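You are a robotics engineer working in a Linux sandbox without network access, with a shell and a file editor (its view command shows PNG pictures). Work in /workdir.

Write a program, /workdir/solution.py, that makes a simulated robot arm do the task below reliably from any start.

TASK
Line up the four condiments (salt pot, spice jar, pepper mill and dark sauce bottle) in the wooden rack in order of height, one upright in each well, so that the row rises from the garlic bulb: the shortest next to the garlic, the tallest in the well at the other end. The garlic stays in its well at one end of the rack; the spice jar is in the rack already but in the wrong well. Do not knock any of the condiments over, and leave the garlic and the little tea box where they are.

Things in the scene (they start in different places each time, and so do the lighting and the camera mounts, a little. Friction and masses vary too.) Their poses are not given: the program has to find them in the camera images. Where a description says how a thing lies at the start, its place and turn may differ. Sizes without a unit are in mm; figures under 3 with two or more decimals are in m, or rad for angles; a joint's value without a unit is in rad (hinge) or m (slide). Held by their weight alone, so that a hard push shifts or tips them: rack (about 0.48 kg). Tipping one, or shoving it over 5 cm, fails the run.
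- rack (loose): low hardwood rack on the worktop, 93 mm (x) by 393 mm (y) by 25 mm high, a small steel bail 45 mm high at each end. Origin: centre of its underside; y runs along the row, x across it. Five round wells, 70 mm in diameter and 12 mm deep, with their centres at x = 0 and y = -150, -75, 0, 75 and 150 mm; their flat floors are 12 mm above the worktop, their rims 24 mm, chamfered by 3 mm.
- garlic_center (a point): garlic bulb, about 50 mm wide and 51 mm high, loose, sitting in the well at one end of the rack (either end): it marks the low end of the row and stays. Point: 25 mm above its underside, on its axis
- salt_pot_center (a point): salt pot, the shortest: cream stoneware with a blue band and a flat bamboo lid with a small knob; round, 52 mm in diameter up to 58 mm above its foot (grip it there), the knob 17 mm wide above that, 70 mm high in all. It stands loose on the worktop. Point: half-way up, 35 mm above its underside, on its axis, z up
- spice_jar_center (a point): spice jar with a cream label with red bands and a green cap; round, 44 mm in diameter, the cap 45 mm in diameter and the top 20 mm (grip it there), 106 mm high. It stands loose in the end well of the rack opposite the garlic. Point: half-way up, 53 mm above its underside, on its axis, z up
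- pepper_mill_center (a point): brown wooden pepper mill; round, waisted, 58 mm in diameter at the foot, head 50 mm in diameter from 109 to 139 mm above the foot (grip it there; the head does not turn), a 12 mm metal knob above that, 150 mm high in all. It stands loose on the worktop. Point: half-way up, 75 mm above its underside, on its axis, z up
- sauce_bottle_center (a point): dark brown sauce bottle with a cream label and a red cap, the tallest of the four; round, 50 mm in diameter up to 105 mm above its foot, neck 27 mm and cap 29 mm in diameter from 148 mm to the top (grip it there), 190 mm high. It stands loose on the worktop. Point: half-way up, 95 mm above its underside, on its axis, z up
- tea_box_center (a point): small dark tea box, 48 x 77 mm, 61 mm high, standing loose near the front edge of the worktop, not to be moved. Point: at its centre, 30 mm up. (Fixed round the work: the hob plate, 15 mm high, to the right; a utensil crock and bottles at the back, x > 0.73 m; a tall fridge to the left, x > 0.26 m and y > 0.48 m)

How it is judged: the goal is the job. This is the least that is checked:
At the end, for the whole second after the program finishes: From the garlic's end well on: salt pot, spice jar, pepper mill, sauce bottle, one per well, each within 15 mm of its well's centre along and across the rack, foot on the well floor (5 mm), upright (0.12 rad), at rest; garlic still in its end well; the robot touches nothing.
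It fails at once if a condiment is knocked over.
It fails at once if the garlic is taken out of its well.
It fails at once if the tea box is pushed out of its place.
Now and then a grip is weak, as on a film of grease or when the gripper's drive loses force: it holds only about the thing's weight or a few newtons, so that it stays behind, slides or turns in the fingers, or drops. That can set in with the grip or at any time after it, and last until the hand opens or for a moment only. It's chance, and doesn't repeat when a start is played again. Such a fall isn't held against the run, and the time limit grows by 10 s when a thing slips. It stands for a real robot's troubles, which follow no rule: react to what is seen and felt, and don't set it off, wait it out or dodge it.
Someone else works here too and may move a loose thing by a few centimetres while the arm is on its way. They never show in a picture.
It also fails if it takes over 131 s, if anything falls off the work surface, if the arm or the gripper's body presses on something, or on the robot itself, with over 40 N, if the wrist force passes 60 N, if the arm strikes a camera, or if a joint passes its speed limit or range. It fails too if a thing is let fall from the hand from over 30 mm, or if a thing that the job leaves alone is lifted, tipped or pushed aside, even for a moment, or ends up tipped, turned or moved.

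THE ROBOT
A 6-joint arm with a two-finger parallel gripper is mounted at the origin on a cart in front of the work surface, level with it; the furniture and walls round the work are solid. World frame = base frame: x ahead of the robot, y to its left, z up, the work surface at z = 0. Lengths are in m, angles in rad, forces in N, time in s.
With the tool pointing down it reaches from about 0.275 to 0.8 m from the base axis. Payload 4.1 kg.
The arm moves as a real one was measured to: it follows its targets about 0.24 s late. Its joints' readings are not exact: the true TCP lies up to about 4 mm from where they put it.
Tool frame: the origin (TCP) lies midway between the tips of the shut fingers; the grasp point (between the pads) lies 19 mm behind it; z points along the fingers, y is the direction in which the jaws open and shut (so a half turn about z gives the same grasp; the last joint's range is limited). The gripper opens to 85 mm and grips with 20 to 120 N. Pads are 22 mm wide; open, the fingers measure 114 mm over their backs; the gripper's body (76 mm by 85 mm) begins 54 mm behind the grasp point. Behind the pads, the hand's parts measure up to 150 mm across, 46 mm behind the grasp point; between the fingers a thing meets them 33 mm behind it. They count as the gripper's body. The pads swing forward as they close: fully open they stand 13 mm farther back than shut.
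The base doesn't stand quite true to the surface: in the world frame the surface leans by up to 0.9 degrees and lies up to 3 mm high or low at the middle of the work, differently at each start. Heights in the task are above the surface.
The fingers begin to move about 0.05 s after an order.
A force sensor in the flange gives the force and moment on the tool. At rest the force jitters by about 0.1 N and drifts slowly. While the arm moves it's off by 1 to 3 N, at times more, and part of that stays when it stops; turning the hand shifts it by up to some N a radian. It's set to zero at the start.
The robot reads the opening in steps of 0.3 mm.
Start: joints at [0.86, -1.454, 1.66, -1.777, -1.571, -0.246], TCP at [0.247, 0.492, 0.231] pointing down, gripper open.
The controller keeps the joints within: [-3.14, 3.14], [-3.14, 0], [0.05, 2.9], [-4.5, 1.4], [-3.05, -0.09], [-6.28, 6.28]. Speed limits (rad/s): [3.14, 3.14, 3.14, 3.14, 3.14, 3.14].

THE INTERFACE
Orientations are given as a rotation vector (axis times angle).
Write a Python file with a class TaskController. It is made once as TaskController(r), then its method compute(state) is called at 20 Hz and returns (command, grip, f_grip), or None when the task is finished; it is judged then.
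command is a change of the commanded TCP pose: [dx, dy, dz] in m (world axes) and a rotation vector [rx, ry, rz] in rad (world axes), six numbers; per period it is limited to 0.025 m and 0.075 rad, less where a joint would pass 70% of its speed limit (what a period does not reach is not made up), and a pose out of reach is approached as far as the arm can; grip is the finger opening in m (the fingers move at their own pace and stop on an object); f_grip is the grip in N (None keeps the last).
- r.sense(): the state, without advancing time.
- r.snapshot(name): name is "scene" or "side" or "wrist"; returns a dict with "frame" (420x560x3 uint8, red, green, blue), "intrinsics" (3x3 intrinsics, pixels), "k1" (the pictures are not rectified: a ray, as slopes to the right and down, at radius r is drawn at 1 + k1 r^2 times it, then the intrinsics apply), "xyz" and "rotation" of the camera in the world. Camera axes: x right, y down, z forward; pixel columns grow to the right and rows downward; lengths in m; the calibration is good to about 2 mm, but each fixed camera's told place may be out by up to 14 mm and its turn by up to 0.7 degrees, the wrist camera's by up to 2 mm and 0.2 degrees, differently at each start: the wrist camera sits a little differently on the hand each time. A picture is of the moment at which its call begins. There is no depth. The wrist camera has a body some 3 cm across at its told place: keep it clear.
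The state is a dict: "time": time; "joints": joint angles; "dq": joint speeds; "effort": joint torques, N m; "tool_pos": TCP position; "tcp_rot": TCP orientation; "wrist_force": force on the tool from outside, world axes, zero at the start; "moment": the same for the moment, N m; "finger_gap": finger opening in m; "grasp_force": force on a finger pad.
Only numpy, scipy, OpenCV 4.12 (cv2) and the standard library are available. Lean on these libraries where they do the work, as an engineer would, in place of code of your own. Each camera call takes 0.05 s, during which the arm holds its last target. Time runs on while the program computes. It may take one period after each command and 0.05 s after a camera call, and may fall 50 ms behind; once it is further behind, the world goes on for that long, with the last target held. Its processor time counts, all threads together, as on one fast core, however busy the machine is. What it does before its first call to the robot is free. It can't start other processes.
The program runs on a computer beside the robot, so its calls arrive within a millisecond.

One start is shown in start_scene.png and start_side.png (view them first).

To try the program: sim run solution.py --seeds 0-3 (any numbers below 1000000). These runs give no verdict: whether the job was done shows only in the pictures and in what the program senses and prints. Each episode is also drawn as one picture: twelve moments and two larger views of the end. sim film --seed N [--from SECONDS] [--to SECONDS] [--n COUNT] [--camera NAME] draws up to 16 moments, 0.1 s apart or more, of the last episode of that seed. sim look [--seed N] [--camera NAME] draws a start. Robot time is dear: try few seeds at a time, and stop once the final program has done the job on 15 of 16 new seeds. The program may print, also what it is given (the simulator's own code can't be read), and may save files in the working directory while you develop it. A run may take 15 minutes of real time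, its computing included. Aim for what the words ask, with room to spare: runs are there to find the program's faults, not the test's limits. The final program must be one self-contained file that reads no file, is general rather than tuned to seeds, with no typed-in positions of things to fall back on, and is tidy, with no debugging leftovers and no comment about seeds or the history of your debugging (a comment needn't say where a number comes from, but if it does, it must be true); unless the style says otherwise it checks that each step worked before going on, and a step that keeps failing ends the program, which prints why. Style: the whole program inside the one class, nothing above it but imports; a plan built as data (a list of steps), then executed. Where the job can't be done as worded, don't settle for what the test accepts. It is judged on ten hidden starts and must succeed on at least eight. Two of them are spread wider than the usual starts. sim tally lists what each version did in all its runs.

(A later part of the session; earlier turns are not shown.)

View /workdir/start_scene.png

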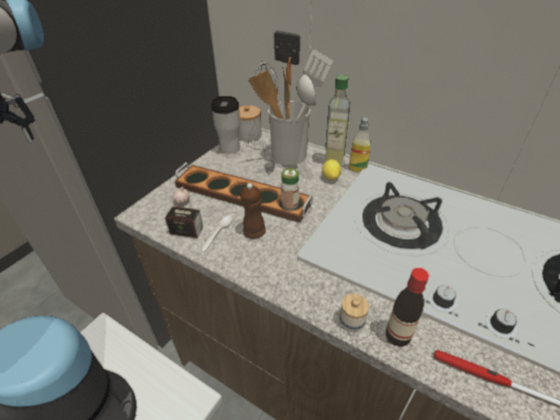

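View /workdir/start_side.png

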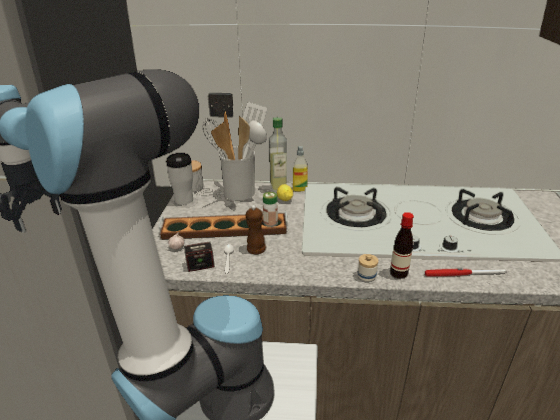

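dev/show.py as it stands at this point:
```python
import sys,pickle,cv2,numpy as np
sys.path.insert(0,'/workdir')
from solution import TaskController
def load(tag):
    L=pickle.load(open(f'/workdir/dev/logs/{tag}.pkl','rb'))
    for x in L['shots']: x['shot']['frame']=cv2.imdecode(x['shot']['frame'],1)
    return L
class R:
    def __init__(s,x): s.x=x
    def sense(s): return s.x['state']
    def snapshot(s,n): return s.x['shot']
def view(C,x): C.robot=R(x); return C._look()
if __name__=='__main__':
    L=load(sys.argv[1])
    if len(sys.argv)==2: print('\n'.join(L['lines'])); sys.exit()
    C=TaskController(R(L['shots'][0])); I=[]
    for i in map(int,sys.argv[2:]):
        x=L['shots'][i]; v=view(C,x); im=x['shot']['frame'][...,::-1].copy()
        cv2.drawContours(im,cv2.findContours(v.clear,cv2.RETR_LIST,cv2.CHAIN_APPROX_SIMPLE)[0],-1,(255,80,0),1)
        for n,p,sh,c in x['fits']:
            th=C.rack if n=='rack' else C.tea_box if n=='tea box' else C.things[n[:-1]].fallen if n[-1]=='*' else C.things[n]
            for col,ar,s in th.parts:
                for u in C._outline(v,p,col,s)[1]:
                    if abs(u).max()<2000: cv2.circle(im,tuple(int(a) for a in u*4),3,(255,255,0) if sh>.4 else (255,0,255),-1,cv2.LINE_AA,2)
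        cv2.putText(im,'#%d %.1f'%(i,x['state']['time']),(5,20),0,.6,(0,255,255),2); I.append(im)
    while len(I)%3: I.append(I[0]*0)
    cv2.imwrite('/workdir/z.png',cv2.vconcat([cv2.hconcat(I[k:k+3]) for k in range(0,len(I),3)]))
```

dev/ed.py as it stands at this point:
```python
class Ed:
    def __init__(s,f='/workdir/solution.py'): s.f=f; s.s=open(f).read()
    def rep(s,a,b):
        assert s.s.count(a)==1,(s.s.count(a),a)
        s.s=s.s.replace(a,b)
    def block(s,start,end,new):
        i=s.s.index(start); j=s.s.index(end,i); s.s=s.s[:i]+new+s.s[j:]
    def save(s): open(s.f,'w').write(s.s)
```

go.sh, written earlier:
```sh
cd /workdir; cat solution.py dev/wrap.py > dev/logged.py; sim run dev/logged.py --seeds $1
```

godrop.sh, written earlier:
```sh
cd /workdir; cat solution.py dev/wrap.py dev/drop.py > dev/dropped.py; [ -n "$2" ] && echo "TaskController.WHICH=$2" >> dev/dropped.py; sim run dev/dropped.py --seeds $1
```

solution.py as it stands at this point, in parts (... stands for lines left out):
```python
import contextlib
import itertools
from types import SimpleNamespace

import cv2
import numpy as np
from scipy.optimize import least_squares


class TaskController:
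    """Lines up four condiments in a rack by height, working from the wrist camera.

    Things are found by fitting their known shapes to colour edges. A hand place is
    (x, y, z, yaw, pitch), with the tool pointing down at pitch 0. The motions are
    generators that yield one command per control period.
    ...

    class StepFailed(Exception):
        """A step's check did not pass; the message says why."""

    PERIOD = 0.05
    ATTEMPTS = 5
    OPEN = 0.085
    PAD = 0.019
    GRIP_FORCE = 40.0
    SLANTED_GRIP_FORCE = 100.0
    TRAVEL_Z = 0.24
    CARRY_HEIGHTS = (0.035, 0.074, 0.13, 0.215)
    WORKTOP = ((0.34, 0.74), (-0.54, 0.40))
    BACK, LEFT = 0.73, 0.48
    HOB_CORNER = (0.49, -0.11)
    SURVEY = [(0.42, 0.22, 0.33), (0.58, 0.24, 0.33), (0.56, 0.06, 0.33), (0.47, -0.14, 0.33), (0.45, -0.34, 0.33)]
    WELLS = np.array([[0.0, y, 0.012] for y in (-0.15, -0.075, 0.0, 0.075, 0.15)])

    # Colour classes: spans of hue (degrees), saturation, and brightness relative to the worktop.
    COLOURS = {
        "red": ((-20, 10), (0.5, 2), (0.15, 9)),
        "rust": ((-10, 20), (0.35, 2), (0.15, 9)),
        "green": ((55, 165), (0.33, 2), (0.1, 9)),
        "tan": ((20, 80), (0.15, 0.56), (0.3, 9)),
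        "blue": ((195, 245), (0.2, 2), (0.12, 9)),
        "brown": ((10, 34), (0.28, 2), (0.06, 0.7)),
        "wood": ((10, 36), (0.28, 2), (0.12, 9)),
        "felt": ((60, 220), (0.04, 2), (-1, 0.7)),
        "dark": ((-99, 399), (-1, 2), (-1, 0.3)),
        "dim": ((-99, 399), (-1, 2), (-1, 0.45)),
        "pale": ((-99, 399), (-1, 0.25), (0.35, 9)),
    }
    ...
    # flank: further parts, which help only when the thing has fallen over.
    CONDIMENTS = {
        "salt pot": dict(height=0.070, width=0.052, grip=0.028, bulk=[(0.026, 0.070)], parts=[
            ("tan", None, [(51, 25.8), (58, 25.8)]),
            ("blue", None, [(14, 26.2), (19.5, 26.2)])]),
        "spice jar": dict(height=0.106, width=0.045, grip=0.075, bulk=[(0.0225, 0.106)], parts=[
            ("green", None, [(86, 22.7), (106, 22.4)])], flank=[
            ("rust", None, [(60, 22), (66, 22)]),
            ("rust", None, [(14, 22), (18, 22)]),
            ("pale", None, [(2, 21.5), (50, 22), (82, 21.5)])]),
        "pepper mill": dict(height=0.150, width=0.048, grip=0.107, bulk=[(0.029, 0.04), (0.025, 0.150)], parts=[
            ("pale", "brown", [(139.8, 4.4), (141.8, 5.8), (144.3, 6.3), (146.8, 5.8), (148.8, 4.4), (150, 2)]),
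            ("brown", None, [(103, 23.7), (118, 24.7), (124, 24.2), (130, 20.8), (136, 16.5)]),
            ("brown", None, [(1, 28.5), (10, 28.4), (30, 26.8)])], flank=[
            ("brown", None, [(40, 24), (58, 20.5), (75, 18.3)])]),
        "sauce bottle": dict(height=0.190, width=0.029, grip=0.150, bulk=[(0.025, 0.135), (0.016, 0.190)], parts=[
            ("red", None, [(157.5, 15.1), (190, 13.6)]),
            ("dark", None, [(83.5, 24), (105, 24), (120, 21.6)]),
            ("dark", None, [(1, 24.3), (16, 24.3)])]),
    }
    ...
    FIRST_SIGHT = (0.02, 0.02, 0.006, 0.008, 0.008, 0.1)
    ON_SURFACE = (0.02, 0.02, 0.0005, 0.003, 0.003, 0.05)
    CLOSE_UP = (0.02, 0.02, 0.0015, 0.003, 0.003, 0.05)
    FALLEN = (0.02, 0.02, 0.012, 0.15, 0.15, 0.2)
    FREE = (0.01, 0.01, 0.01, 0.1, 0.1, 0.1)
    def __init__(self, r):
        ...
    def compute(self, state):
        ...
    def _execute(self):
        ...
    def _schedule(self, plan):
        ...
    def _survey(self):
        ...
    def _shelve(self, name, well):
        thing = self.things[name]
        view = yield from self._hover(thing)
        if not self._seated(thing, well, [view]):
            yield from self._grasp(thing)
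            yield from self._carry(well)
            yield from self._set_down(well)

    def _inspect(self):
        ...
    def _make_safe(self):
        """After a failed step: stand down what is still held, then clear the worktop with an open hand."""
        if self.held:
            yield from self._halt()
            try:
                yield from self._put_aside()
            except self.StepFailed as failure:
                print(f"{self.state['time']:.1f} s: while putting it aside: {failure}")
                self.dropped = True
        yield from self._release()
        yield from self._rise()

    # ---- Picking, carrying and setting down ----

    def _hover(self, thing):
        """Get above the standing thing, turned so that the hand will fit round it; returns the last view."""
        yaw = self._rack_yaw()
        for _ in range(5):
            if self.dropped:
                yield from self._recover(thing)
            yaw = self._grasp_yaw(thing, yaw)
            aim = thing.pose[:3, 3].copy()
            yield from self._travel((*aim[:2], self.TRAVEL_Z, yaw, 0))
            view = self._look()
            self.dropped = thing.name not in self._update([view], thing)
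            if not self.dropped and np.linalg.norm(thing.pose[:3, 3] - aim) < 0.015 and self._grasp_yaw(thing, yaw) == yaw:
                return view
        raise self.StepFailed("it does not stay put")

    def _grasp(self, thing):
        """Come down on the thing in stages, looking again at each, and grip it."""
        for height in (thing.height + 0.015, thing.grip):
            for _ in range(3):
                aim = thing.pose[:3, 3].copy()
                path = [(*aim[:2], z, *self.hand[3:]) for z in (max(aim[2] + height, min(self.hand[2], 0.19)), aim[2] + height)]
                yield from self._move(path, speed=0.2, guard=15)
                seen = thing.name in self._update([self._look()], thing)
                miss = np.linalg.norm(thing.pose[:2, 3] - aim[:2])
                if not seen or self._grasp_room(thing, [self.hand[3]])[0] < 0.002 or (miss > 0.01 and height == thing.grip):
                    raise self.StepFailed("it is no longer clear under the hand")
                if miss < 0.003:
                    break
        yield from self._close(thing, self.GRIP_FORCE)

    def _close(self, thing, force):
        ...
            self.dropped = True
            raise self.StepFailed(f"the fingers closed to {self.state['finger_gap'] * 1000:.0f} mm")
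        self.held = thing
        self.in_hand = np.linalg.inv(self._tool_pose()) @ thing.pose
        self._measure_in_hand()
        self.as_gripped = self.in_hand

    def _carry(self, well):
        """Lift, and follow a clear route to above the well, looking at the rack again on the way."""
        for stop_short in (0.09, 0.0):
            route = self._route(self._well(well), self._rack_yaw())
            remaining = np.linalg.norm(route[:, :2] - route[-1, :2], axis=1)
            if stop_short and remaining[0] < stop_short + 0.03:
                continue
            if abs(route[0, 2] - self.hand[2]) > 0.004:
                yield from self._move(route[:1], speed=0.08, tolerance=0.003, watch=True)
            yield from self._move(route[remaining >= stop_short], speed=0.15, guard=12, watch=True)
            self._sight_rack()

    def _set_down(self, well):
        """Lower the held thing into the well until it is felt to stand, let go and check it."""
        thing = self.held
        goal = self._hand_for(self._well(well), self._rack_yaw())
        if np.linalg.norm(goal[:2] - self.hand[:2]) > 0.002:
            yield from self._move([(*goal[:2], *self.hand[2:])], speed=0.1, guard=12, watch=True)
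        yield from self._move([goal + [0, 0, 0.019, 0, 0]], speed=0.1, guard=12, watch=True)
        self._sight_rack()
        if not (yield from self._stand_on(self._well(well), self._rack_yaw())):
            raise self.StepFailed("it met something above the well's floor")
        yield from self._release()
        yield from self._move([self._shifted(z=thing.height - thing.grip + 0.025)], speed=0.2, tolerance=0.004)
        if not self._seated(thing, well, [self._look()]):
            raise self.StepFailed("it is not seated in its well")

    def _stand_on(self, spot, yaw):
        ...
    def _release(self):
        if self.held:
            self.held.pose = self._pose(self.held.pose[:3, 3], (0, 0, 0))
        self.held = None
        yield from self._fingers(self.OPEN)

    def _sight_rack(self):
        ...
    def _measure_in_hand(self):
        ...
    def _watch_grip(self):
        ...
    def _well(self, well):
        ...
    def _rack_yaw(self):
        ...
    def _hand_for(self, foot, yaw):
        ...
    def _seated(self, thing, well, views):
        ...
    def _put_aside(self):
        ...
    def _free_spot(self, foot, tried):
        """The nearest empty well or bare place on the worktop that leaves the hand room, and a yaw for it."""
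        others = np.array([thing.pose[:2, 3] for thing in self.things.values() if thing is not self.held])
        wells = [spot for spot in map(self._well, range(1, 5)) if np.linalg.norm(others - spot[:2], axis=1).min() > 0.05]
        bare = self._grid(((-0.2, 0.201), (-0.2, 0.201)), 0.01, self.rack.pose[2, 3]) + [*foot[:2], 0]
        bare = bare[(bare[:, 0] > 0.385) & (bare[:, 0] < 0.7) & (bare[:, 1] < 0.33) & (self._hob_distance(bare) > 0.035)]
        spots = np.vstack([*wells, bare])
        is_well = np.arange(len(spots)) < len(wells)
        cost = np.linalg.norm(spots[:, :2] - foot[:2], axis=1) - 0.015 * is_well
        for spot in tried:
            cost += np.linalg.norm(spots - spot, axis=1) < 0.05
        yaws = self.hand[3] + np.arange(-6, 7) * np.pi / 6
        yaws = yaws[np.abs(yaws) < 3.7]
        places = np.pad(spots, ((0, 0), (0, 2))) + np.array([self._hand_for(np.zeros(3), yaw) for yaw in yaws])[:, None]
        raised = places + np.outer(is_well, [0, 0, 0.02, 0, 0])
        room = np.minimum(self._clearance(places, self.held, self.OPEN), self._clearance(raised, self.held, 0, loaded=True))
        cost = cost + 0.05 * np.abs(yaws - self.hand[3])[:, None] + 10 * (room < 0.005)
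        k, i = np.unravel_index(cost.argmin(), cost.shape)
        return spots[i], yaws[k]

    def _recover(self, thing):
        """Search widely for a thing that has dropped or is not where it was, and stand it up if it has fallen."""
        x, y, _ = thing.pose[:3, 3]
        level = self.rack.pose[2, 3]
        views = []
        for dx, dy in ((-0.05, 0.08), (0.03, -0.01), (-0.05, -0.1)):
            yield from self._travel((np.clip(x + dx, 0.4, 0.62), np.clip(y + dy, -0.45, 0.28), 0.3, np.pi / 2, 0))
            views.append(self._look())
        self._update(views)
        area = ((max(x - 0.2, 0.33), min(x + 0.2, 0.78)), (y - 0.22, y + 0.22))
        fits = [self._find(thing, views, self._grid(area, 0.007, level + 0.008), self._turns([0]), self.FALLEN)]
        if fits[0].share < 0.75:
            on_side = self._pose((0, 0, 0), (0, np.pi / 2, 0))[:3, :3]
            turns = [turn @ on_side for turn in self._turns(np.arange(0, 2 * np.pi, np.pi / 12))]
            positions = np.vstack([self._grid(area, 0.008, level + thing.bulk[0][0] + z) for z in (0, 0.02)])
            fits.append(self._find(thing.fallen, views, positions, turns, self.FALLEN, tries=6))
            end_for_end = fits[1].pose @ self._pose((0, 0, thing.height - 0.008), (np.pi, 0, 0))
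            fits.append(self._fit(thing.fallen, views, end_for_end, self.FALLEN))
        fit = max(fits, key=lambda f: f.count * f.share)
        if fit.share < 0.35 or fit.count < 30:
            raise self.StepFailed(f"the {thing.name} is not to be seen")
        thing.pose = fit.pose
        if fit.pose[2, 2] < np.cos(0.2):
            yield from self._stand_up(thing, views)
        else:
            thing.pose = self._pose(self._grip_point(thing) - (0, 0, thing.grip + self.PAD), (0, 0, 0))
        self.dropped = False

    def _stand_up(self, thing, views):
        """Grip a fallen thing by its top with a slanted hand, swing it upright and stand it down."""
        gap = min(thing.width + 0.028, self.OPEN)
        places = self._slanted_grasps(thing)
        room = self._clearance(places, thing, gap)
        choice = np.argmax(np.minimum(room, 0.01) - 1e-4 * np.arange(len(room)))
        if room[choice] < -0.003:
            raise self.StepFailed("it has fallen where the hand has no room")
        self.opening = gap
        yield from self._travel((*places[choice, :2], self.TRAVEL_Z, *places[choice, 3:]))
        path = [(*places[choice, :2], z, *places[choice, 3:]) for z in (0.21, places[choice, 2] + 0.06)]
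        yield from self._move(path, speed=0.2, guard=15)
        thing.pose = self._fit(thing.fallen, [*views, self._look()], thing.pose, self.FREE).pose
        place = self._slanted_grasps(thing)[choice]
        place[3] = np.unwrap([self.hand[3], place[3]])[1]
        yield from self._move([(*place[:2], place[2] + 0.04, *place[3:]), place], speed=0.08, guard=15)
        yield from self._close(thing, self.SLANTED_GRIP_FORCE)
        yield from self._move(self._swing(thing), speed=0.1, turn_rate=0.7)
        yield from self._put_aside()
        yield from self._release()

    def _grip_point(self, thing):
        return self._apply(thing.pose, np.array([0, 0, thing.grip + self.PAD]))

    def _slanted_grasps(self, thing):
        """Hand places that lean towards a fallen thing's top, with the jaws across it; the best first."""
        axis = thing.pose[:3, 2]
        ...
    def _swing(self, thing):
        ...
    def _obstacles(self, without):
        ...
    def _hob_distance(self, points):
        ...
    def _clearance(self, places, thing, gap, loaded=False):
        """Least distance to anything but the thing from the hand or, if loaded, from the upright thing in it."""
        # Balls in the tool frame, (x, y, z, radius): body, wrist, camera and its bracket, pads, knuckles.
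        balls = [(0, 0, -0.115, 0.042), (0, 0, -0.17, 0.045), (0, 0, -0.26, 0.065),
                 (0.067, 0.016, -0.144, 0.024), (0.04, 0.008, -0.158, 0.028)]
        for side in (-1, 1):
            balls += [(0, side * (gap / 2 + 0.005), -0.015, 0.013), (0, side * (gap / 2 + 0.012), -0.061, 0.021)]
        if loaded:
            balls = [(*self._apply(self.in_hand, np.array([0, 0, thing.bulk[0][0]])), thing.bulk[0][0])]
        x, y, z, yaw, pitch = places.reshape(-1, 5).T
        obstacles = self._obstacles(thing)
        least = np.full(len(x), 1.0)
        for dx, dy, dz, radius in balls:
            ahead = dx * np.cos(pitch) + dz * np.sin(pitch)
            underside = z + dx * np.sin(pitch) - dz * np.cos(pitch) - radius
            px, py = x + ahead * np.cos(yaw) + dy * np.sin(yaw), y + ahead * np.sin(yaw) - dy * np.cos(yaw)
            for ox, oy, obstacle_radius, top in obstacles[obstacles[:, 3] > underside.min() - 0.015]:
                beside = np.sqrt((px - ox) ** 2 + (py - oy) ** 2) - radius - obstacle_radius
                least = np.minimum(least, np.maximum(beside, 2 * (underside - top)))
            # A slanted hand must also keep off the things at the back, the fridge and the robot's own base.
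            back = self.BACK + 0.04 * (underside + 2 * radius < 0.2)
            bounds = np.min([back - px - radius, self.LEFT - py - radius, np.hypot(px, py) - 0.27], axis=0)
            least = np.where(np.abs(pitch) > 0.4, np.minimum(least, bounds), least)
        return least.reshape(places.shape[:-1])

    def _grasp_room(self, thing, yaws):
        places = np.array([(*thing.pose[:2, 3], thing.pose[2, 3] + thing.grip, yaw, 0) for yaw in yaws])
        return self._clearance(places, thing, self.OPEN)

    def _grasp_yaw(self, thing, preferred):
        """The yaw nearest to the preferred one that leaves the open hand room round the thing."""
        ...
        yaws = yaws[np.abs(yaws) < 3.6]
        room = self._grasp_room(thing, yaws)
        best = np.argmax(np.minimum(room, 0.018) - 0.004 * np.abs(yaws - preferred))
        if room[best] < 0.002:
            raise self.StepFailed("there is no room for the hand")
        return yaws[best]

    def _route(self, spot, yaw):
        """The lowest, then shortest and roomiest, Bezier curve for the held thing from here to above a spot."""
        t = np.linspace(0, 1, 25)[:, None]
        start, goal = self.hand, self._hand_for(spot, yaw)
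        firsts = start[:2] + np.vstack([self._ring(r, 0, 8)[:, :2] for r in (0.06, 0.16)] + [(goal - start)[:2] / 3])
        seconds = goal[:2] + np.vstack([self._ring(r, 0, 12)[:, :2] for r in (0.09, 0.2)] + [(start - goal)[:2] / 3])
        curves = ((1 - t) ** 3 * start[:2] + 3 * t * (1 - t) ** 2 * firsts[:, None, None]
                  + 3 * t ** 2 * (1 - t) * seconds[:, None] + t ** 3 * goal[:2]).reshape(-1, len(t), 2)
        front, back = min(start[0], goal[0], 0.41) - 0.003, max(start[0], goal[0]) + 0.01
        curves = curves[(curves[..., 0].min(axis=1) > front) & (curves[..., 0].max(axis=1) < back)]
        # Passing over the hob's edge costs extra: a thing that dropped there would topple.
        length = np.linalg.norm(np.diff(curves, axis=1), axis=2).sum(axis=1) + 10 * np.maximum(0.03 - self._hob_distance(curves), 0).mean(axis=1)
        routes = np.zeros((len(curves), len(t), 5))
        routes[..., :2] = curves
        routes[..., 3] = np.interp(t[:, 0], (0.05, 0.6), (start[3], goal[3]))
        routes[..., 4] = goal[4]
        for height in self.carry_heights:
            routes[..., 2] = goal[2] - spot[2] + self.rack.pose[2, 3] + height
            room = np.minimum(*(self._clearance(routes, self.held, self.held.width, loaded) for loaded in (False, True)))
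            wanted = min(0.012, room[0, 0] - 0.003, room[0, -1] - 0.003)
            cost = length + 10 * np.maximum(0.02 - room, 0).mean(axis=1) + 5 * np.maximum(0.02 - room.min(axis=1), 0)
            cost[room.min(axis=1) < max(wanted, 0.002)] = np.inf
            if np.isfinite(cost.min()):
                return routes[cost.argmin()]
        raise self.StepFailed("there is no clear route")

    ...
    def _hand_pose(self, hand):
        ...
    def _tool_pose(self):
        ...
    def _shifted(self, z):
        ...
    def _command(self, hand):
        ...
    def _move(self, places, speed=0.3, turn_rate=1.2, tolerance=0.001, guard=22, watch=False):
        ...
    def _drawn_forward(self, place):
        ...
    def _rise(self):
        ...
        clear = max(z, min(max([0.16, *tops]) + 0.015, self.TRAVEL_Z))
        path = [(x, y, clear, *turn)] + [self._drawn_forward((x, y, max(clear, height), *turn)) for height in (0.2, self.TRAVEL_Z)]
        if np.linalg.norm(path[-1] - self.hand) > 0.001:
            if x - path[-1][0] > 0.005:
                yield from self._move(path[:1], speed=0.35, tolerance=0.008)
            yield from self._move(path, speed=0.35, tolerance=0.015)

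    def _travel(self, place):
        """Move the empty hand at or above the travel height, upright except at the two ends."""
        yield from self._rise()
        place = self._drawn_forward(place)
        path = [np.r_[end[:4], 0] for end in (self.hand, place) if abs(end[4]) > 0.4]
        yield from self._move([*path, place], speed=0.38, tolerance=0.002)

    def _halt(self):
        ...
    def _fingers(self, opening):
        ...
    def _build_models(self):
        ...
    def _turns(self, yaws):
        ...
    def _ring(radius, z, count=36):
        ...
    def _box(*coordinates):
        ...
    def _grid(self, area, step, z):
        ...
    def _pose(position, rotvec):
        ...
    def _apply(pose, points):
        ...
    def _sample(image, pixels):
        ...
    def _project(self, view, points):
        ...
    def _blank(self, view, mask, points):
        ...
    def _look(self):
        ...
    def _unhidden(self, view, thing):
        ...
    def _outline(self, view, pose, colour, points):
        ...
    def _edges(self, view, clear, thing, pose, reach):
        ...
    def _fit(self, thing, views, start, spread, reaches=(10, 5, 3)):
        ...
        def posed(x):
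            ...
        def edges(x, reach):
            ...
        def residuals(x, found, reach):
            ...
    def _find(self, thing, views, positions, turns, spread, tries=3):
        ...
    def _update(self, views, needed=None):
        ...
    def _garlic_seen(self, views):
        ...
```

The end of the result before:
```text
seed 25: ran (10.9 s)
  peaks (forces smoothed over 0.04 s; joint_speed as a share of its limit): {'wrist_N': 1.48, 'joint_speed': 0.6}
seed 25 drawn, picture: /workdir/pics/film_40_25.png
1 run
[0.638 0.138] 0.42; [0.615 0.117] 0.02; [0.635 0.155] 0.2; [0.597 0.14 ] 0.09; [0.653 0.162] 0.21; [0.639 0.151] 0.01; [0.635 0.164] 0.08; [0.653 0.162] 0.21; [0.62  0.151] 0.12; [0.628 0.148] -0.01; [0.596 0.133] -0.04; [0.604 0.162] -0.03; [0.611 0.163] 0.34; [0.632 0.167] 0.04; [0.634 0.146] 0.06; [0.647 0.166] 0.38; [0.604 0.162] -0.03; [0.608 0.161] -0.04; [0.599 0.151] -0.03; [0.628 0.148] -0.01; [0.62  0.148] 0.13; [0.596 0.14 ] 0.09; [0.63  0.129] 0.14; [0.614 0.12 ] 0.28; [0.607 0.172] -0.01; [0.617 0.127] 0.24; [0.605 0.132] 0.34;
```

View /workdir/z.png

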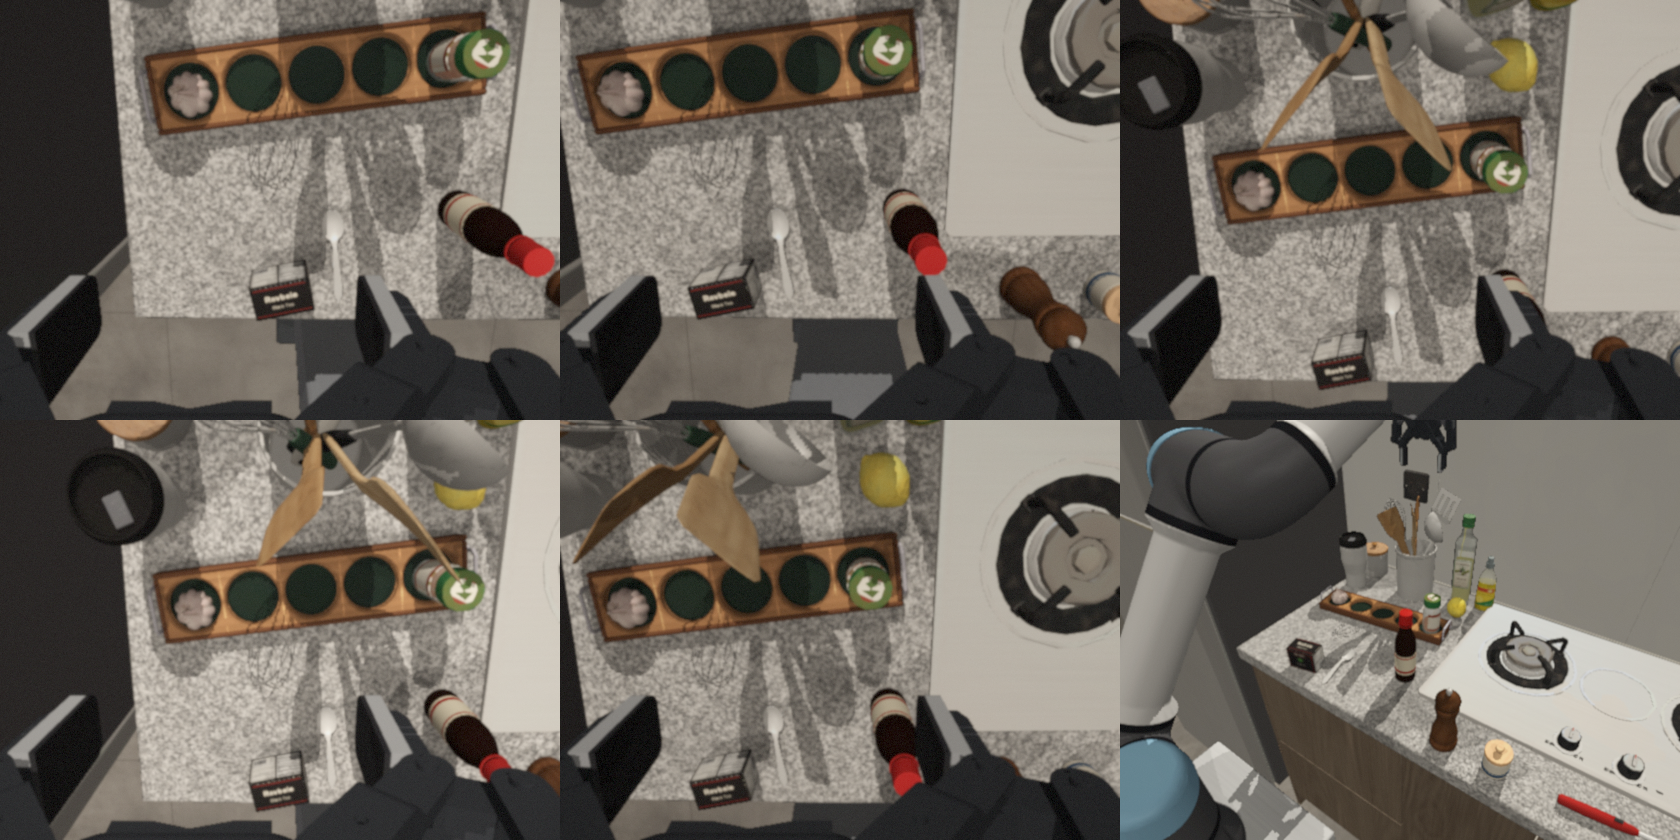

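```bash
cd /workdir; python3 - <<'E'
import pickle,glob,numpy as np
from scipy.spatial.transform import Rotation as R
D=[d for n,d in pickle.load(open(glob.glob('dev/crock_*.pkl')[0],'rb'))[5:8]]
def tri(U):
    A=np.zeros((3,3));b=np.zeros(3)
    for d,u in zip(D,U):
        if u is None: continue
        r=R.from_rotvec(d['rotation']).apply(np.linalg.solve(d['intrinsics'],[*u,1]));r/=np.linalg.norm(r);P=np.eye(3)-np.outer(r,r);A+=P;b+=P@d['xyz']
    return np.linalg.solve(A,b).round(3)
print('left tip',tri([(141,148),(260,142),(14,140)]))
print('right tip',tri([(329,169),(460,163),(197,161)]))
print('right blade base',tri([(270,92),(392,88),(122,90)]))
print('crock rim front',tri([(240,78),(315,72),(162,70)]))
print('mug front',tri([(30,128),(110,124),None]))
print('well3',tri([(307,163),(368,162),(243,162)]),'well4',tri([(362,158),None,(300,156)]))
E
```

```text
left tip [0.748 0.193 0.277]
right tip [0.738 0.071 0.298]
right blade base [0.782 0.112 0.294]
crock rim front [0.799 0.143 0.087]
mug front [0.75  0.34  0.145]
well3 [0.692 0.066 0.011] well4 [ 0.699 -0.006  0.007]
```

```bash
cd /workdir; cat > dev/cal3.py <<'E'
import sys,glob,os;sys.path.insert(0,'dev')
from show import *
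from scipy.optimize import minimize
np.set_printoptions(precision=4,suppress=True)
S=[];P=[]
for t in ('4d2d6c','e6c9f1','56319c','704e78','682c7c','e83598'):
    L=load(t);X=L['shots'];C=TaskController(R(X[0]))
    k=[i for i,x in enumerate(X) if any(a[0]=='spice jar*' for a in x['fits']) and not x['held']]
    k=[i for i in k if len([a for a in X[i]['fits'] if a[0]=='spice jar*'])==1]
    if not k: continue
    k=k[0];S.append([view(C,X[i]) for i in range(k-3,k+1)]);P.append([a for a in X[k]['fits'] if a[0]=='spice jar*'][0][1])
rev=lambda pr: np.vstack([C._ring(r/1e3,z/1e3) for z,r in pr])
th=C.things['spice jar'].fallen
a0=[60,66,14,18,22,2,22,72,19,84]
mk=lambda a:th.parts[:1]+[('rust',None,rev([(a[0],a[4]),(a[1],a[4])])),('rust',None,rev([(a[2],a[4]),(a[3],a[4])])),('pale',None,rev([(a[5],a[6]),(a[7],a[6]),(a[9],a[8])]))]
def cost(a,pr=False,free=False):
    th.parts=mk(a);o=[];I=[]
    for V,p in zip(S,P):
        p=p.copy();p[2,3]+=.047-C._apply(p,np.array([0,0,.05]))[2]
        f=C._fit(th,V,p,[.02,.02,.012 if free else .001,.1,.1,.1],(10,5,3));p=f.pose
        o+=[C._edges(v,v.clear,th,p,4)[:,7] for v in V]
        if pr:
            print(C._apply(p,np.array([0,0,.094])),p[:3,2],round(f.share,2))
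            for v in (V[1],V[3]):
                im=np.clip(v.rgb[...,::-1]*170,0,255).astype(np.uint8).copy()
                for col,ar,s in th.parts:
                    for u in C._outline(v,p,col,s)[1]: cv2.circle(im,tuple(int(a) for a in u*4),2,(255,255,0),-1,cv2.LINE_AA,2)
                c=C._project(v,C._apply(p,np.array([0,0,.05]))).astype(int);x0=np.clip(c[0]-110,0,340);y0=np.clip(c[1]-110,0,200)
                I.append(cv2.resize(im[y0:y0+220,x0:x0+220],(400,400)))
    if pr: cv2.imwrite('z.png',cv2.vconcat([cv2.hconcat(I[::2]),cv2.hconcat(I[1::2])]))
    o=np.concatenate(o);return np.mean(np.log1p(np.nan_to_num(o,nan=3)**2/.5))+.0005*np.sum((np.array(a)-a0)**2)
print(cost(a0,True,True))
r=minimize(cost,a0,method='Nelder-Mead',options=dict(maxfev=220,initial_simplex=np.vstack([a0,a0+np.diag([2,2,-2,-2,.7,3,-.7,-3,-1,-2])])))
print(cost(r.x,True,True),r.x)
E
OMP_NUM_THREADS=1 python3 dev/cal3.py
```

View /workdir/z.png

```text
[0.6308 0.1789 0.0607] [-0.1958  0.9803 -0.0272] 0.56
[0.6147 0.1024 0.0362] [ 0.2403 -0.954  -0.1792] 0.53
[0.634  0.1715 0.0365] [-0.0978  0.9671 -0.235 ] 0.39
[0.6267 0.1292 0.0421] [-0.026  -0.9837 -0.1778] 0.44
[0.6532 0.1445 0.0397] [ 0.1169 -0.9791 -0.1665] 0.48
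[0.6119 0.1562 0.0376] [ 0.1545 -0.9667 -0.2042] 0.51
2.0661547019859587
[0.6317 0.1778 0.0577] [-0.1867  0.9815 -0.0418] 0.5
[0.6147 0.1024 0.0355] [ 0.2409 -0.9549 -0.1738] 0.6
[0.6337 0.1718 0.0366] [-0.0882  0.9714 -0.2204] 0.4
[0.6268 0.1291 0.0418] [-0.026  -0.9852 -0.1695] 0.54
[0.6532 0.1444 0.0394] [ 0.1201 -0.9801 -0.1578] 0.59
[0.6121 0.1562 0.0374] [ 0.1609 -0.9696 -0.1843] 0.54
1.9053081898416642 [58.8765 67.346  14.3597 17.2577 22.7342  2.4544 23.625  74.0705 18.3452
 82.4424]
```

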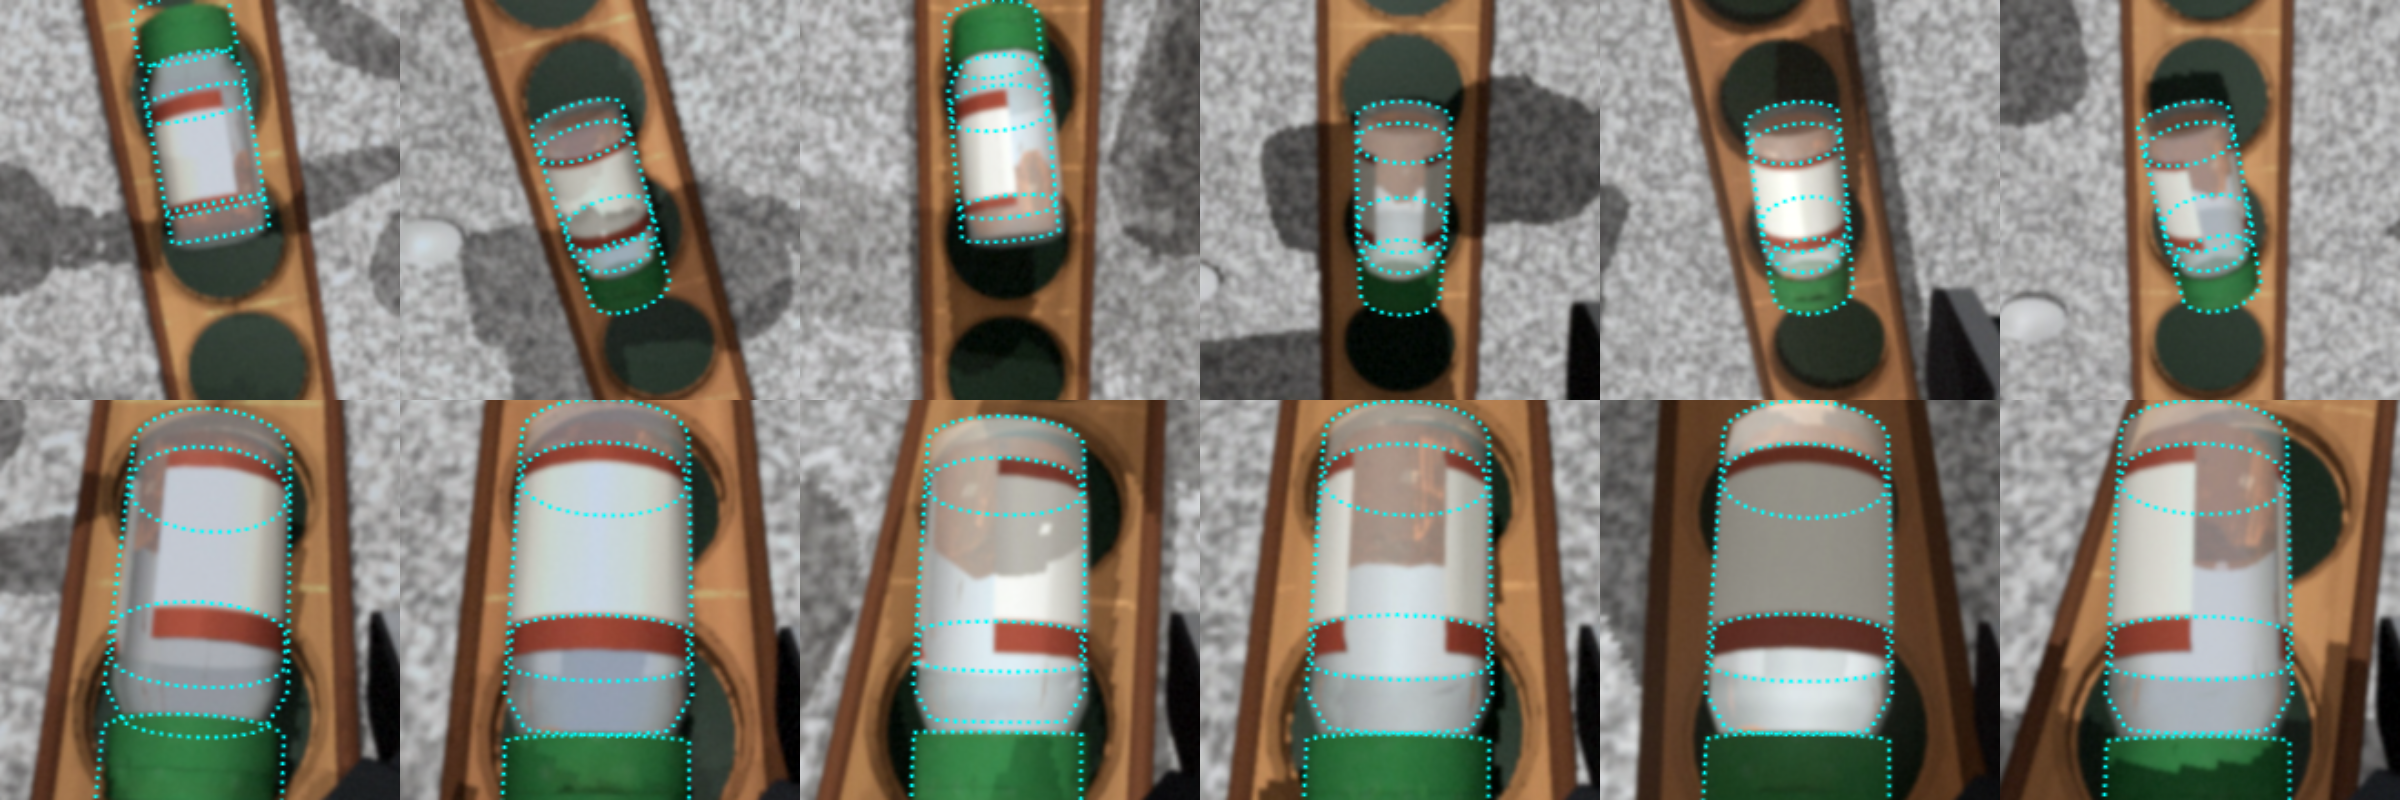

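```bash
cd /workdir; python3 - <<'E'
import sys;sys.path.insert(0,'dev')
from ed import Ed
e=Ed();rep=e.rep;block=e.block
rep("[(60, 22), (66, 22)]","[(59, 22.5), (67, 22.5)]")
rep("[(14, 22), (18, 22)]","[(14, 22.5), (17.5, 22.5)]")
rep("[(2, 21.5), (50, 22), (82, 21.5)]","[(2, 22.5), (50, 22.5), (74, 22.5), (82, 18.5)]")
rep("    HOB_CORNER = (0.49, -0.11)\n","""    HOB_CORNER = (0.49, -0.11)
    SPATULAS = [((0.738, 0.071, 0.298), (0.80, 0.12, 0.17)), ((0.748, 0.193, 0.277), (0.80, 0.15, 0.17))]
""")
block("            end_for_end =","        fit = max(fits",'''            end_for_end = fits[1].pose @ self._pose((0, 0, thing.height - 0.008), (np.pi, 0, 0))
            fits += [self._fit_fallen(thing, views, pose) for pose in (fits.pop().pose, end_for_end)]
''')
rep("thing.pose = self._fit(thing.fallen, [*views, self._look()], thing.pose, self.FREE).pose","thing.pose = self._fit_fallen(thing, [*views, self._look()], thing.pose).pose")
rep('''    def _grip_point(self, thing):''','''    def _fit_fallen(self, thing, views, pose):
        """The best fit from starts at several heights and slopes, since it may rest on the rack or dip into a well."""
        middle = self._apply(pose, np.array([0, 0, thing.height / 2]))
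        across = np.cross(pose[:3, 2], (0, 0, 1))
        sight = middle - views[-1].eye
        fits = [self._fit(thing.fallen, views, pose, self.FALLEN)]
        for support, slope in itertools.product((0.002, 0.022), (-0.2, 0, 0.2)):
            rise = self.rack.pose[2, 3] + support + thing.bulk[0][0] - middle[2]
            turn = across * (slope - np.arcsin(pose[2, 2]))
            start = self._pose(middle + sight * rise / sight[2], turn) @ self._pose(-middle, (0, 0, 0)) @ pose
            fits.append(self._fit(thing.fallen, views, start, self.FALLEN))
        return max(fits, key=lambda fit: fit.count * fit.share)

    def _grip_point(self, thing):''')
# clearance with the spatulas and the finger linkage
rep('''        # Balls in the tool frame, (x, y, z, radius): body, wrist, camera and its bracket, pads, knuckles.
        balls = [(0, 0, -0.115, 0.042), (0, 0, -0.17, 0.045), (0, 0, -0.26, 0.065),''','''        # Balls in the tool frame, (x, y, z, radius): body, wrist, camera and its bracket, pads and their links.
        balls = [(0, 0, -0.115, 0.042), (0, 0, -0.15, 0.04), (0, 0, -0.185, 0.04), (0, 0, -0.27, 0.06),''')
rep('''(0, side * (gap / 2 + 0.012), -0.061, 0.021)]''','''(0, side * (gap / 2 + 0.012), -0.061, 0.021),
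                      (0, side * 0.052, -0.097, 0.018)]''')
rep('''        least = np.full(len(x), 1.0)
''','''        spatulas = cKDTree(np.vstack([np.linspace(*edge, 15) for edge in self.SPATULAS]))
        least = np.full(len(x), 1.0)
''')
rep('''            # A slanted hand must''','''            if px.max() > self.BACK - 0.08:
                least = np.minimum(least, spatulas.query(np.column_stack([px, py, underside + radius]))[0] - radius - 0.003)
            # A slanted hand must''')
rep("from scipy.optimize import least_squares\n","from scipy.optimize import least_squares\nfrom scipy.spatial import cKDTree\n")
block("    def _grasp_room","    def _route(",'''    def _room_round(self, thing, foot, yaws):
        """For each yaw, the room that the open hand has as it passes up or down round the thing at a point."""
        heights = np.linspace(thing.grip, thing.height + 0.02, 4)
        places = np.array([[(*foot[:2], foot[2] + height, yaw, 0) for height in heights] for yaw in yaws])
        return self._clearance(places, thing, self.opening if self.held is None else self._gap_for(thing)).min(axis=1)

    def _best_yaw(self, thing, foot, preferred, enough):
        """The yaw nearest to the preferred one that leaves the hand enough room round the thing, else the roomiest."""
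        yaws = preferred + np.arange(-18, 19) * np.pi / 18
        yaws = yaws[np.abs(yaws) < 3.6]
        room = self._room_round(thing, foot, yaws)
        best = np.argmax(np.minimum(room, enough) - 0.003 * np.abs(yaws - preferred))
        if room[best] < self.LEAST_ROOM:
            raise self.StepFailed("there is no room for the hand")
        return yaws[best]

    def _gap_for(self, thing):
        return min(thing.width + 0.028, self.OPEN)

''')
rep("    PAD = 0.019\n","    PAD = 0.019\n    LEAST_ROOM = -0.004\n")
rep("max(wanted, 0.002)","max(wanted, self.LEAST_ROOM)")
rep("room[choice] < -0.003","room[choice] < self.LEAST_ROOM")
rep("gap = min(thing.width + 0.028, self.OPEN)\n        places","gap = self._gap_for(thing)\n        places")
rep('''            yaw = self._grasp_yaw(thing, yaw)
            aim = thing.pose[:3, 3].copy()
''','''            self.opening = self.OPEN
            aim = thing.pose[:3, 3].copy()
            yaw = self._best_yaw(thing, aim, yaw, 0.018)
''')
rep('''            if not self.dropped and np.linalg.norm(thing.pose[:3, 3] - aim) < 0.015 and self._grasp_yaw(thing, yaw) == yaw:
''','''            foot = thing.pose[:3, 3]
            if not self.dropped and np.linalg.norm(foot - aim) < 0.015 and self._best_yaw(thing, foot, yaw, 0.012) == yaw:
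''')
rep('''                path = [(*aim[:2], z, *self.hand[3:]) for z in (max(aim[2] + height, min(self.hand[2], 0.19)), aim[2] + height)]
                yield from self._move(path, speed=0.2, guard=15)
''','''                yield from self._descend(np.r_[aim[:2], aim[2] + height, self.hand[3:]])
''')
rep("if not seen or self._grasp_room(thing, [self.hand[3]])[0] < 0.002 or (miss > 0.01 and height == thing.grip):",
    "cramped = self._room_round(thing, thing.pose[:3, 3], self.hand[3:4])[0] < self.LEAST_ROOM\n                if not seen or cramped or (miss > 0.01 and height == thing.grip):")
rep('''        path = [(*places[choice, :2], z, *places[choice, 3:]) for z in (0.21, places[choice, 2] + 0.06)]
        yield from self._move(path, speed=0.2, guard=15)
''','''        yield from self._descend(places[choice] + [0, 0, 0.06, 0, 0])
''')
block("    def _rise","    def _travel",'''    def _sidestep(self, place):
        """Two places that lead from a low one, up and then forward, out from under the utensils; none if not needed."""
        forward = self._drawn_forward(place)
        if place[0] - forward[0] < 0.003:
            return []
        lifts = np.arange(0, max(self.TRAVEL_Z - place[2], 0) + 0.005, 0.01)
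        steps = np.linspace(place, forward, 6) + np.outer(lifts, [0, 0, 1, 0, 0])[:, None]
        # The hand must also be above whatever stands between its fingers before it moves off.
        room = np.minimum(self._clearance(steps, None, self.opening).min(axis=1), self._clearance(steps, None, 0).min(axis=1))
        return list(steps[np.argmax(np.minimum(room, 0.01) - 0.01 * lifts)][[0, -1]])

    def _rise(self):
        for place in self._sidestep(self.hand):
            yield from self._move([place], speed=0.25, tolerance=0.004)
        if self.hand[2] < self.TRAVEL_Z - 0.001:
            yield from self._move([self._shifted(z=self.TRAVEL_Z - self.hand[2])], speed=0.35, tolerance=0.015)

    def _descend(self, place):
        """Bring the empty hand down to a place from above, or from in front where the utensils overhang."""
        if place[0] - self.hand[0] > 0.01 and self.hand[2] > self.TRAVEL_Z - 0.001:
            for via in self._sidestep(place)[::-1]:
                yield from self._move([via], speed=0.25, tolerance=0.004, guard=15)
        yield from self._move([place], speed=0.2, guard=15)

''')
rep('''            yield from self._carry(well)
            yield from self._set_down(well)
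''','''            yaw = self._best_yaw(thing, self._well(well), self._rack_yaw(), 0.008)
            yield from self._carry(well, yaw)
            yield from self._set_down(well, yaw)
''')
rep("def _carry(self, well):","def _carry(self, well, yaw):")
rep("def _set_down(self, well):","def _set_down(self, well, yaw):")
e.s=e.s.replace("self._well(well), self._rack_yaw())\n","self._well(well), yaw)\n").replace("self._stand_on(self._well(well), self._rack_yaw())","self._stand_on(self._well(well), yaw)")
rep('''        if self.held:
            self.held.pose = self._pose(self.held.pose[:3, 3], (0, 0, 0))
        self.held = None
        yield from self._fingers(self.OPEN)''','''        opening = self.opening or self.OPEN
        if self.held:
            self.held.pose = self._pose(self.held.pose[:3, 3], (0, 0, 0))
            opening = self._gap_for(self.held)
        self.held = None
        yield from self._fingers(opening)''')
rep("self._clearance(places, self.held, self.OPEN), self._clearance(raised","self._clearance(places, self.held, self._gap_for(self.held)), self._clearance(raised")
rep("thing.height - thing.grip + 0.025)], speed=0.2","thing.height - thing.grip + 0.02)], speed=0.2")
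rep('''            self.opening = self.OPEN
            aim = thing.pose[:3, 3].copy()
            yaw =''','''            yield from self._rise()
            self.opening = self.OPEN
            aim = thing.pose[:3, 3].copy()
            yaw =''')
rep('''        self.opening = gap
        yield from self._travel''','''        self.opening = gap
        yield from self._travel''')
e.save()
E
cat > dev/t3.py <<'E'
import sys,time;sys.path.insert(0,'dev')
from show import *
from types import SimpleNamespace as N
np.set_printoptions(precision=4,suppress=True)
for t in ('4d2d6c','e6c9f1','56319c','704e78','682c7c','e83598'):
    L=load(t);X=L['shots'];C=TaskController(R(X[0]));C.rack.pose=np.eye(4)
    k=[i for i,x in enumerate(X) if len([a for a in x['fits'] if a[0]=='spice jar*'])==1 and not x['held']][0]
    V=[view(C,X[i]) for i in range(k-3,k+1)];p=[a for a in X[k]['fits'] if a[0]=='spice jar*'][0][1]
    for v in (V[:3],V):
        t0=time.time();f=C._fit_fallen(C.things['spice jar'],v,p);print(t,C._apply(f.pose,np.array([0,0,.094])),f.pose[:3,2],round(f.share,2),round(time.time()-t0,2))
E
OMP_NUM_THREADS=1 python3 dev/t3.py; bash dev/go.sh 25; bash dev/godrop.sh 24-25 "['spice jar']"
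```

```text
4d2d6c [0.632  0.1758 0.048 ] [-0.1861  0.9648 -0.186 ] 0.61 0.19
4d2d6c [0.6333 0.1736 0.0471] [-0.1772  0.9744 -0.1385] 0.6 0.25
e6c9f1 [0.6148 0.1027 0.0334] [ 0.2386 -0.942  -0.2361] 0.59 0.19
e6c9f1 [0.6151 0.1016 0.0378] [ 0.2434 -0.959  -0.1454] 0.58 0.27
56319c [0.6362 0.17   0.0423] [-0.0882  0.9707 -0.2236] 0.6 0.21
56319c [0.6345 0.1708 0.0347] [-0.0899  0.9646 -0.2479] 0.42 0.26
704e78 [0.6264 0.1302 0.0421] [-0.0266 -0.9703 -0.2403] 0.51 0.18
704e78 [0.6268 0.1291 0.042 ] [-0.0269 -0.985  -0.1703] 0.49 0.28
682c7c [0.6525 0.1449 0.0386] [ 0.1192 -0.9681 -0.2202] 0.59 0.21
682c7c [0.6532 0.1443 0.0398] [ 0.1162 -0.9806 -0.1581] 0.53 0.3
e83598 [0.6119 0.1568 0.0366] [ 0.1582 -0.9557 -0.2481] 0.52 0.19
e83598 [0.612  0.1561 0.0377] [ 0.1605 -0.9685 -0.1904] 0.54 0.3
seed 25: ran (82.76 s, 1.46 s of it while the program computed)
  peaks (forces smoothed over 0.04 s; joint_speed as a share of its limit): {'wrist_N': 12.88, 'joint_speed': 0.41}
  printed:
    log df3855
      18.9 stand spice jar True hand +1.0 foot +1.5
      20.1 seated spice jar True [0.4 1.8 2.1] [-0.01 -0.  ] 0.99 72
    26.4 s: shelve sauce bottle 4, attempt 1: it slipped in the fingers
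      27.8 stand sauce bottle True hand -2.8 foot +5.0
      37.5 stand sauce bottle True hand +4.1 foot +3.0
      38.7 seated sauce bottle True [-0.8 -0.9  3.8] [0.01 0.01] 0.90 92
      51.8 stand pepper mill True hand +4.9 foot +4.4
      53.0 seated pepper mill True [ 0.1 -0.1  4.5] [ 0.03 -0.  ] 0.86 98
    60.1 s: shelve salt pot 1, attempt 1: the grip has gone weak
      62.0 stand salt pot True hand -3.0 foot +7.4
      76.1 stand salt pot True hand +2.2 foot +2.3
      77.3 seated salt pot True [ 0.1 -0.2  2.6] [0.01 0.01] 0.86 84
      81.2 seated salt pot True [-0.4  1.1  2.3] [ 0. -0.] 1.00 38
      81.2 seated spice jar True [-0.7  2.2  1.2] [-0.   -0.01] 0.98 49
      81.2 seated pepper mill True [-0.3 -0.6  3.5] [ 0.03 -0.  ] 0.74 91
      81.2 seated sauce bottle True [-4.5  6.2  1. ] [ 0.04 -0.03] 0.72 57
    The condiments stand in the rack in order of height.
seed 25 drawn, picture: /workdir/pics/film_41_25.png
1 run
seed 24: ran (88.38 s, 11.43 s of it while the program computed)
  peaks (forces smoothed over 0.04 s; joint_speed as a share of its limit): {'wrist_N': 3.96, 'joint_speed': 0.57}
  printed:
    log f29888
      14.6 DROP spice jar [0.661 0.029 0.112]
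    14.8 s: shelve spice jar 2, attempt 1: it slipped in the fingers
    15.1 s: while putting it aside: it is out of the fingers
    30.7 s: shelve spice jar 2, attempt 2: there is no room to turn it upright
    31.2 s: while putting it aside: there is no clear route
    49.2 s: shelve spice jar 2, attempt 3: there is no room to turn it upright
    49.6 s: while putting it aside: there is no clear route
    66.5 s: shelve spice jar 2, attempt 4: there is no room to turn it upright
    66.9 s: while putting it aside: there is no clear route
    83.8 s: shelve spice jar 2, attempt 5: there is no room to turn it upright
    84.2 s: while putting it aside: there is no clear route
    Stopped: 'shelve spice jar 2' keeps failing.
seed 25: ran (43.17 s, 2.97 s of it while the program computed)
  peaks (forces smoothed over 0.04 s; joint_speed as a share of its limit): {'wrist_N': 3.37, 'joint_speed': 0.41}
  printed:
    log 12e9d9
      15.7 DROP spice jar [0.677 0.053 0.107]
    15.8 s: shelve spice jar 2, attempt 1: it slipped in the fingers
    16.1 s: while putting it aside: it is out of the fingers
      24.3 seated spice jar False [-11.2  21.4   7.9] [-0.01  0.03] 0.80 37
    26.3 s: shelve spice jar 2, attempt 2: it is no longer clear under the hand
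      28.8 seated spice jar False [-10.8  25.5   8.1] [-0.01  0.02] 0.63 29
    30.8 s: shelve spice jar 2, attempt 3: it is no longer clear under the hand
      33.3 seated spice jar False [-11.1  27.    8.2] [-0.01  0.02] 0.70 32
    35.3 s: shelve spice jar 2, attempt 4: it is no longer clear under the hand
      37.8 seated spice jar False [-10.6  26.8   7.8] [-0.01  0.02] 0.65 30
    39.8 s: shelve spice jar 2, attempt 5: it is no longer clear under the hand
    Stopped: 'shelve spice jar 2' keeps failing.
seed 24 drawn, picture: /workdir/pics/film_43_24.png
seed 25 drawn, picture: /workdir/pics/film_43_25.png
2 run
```

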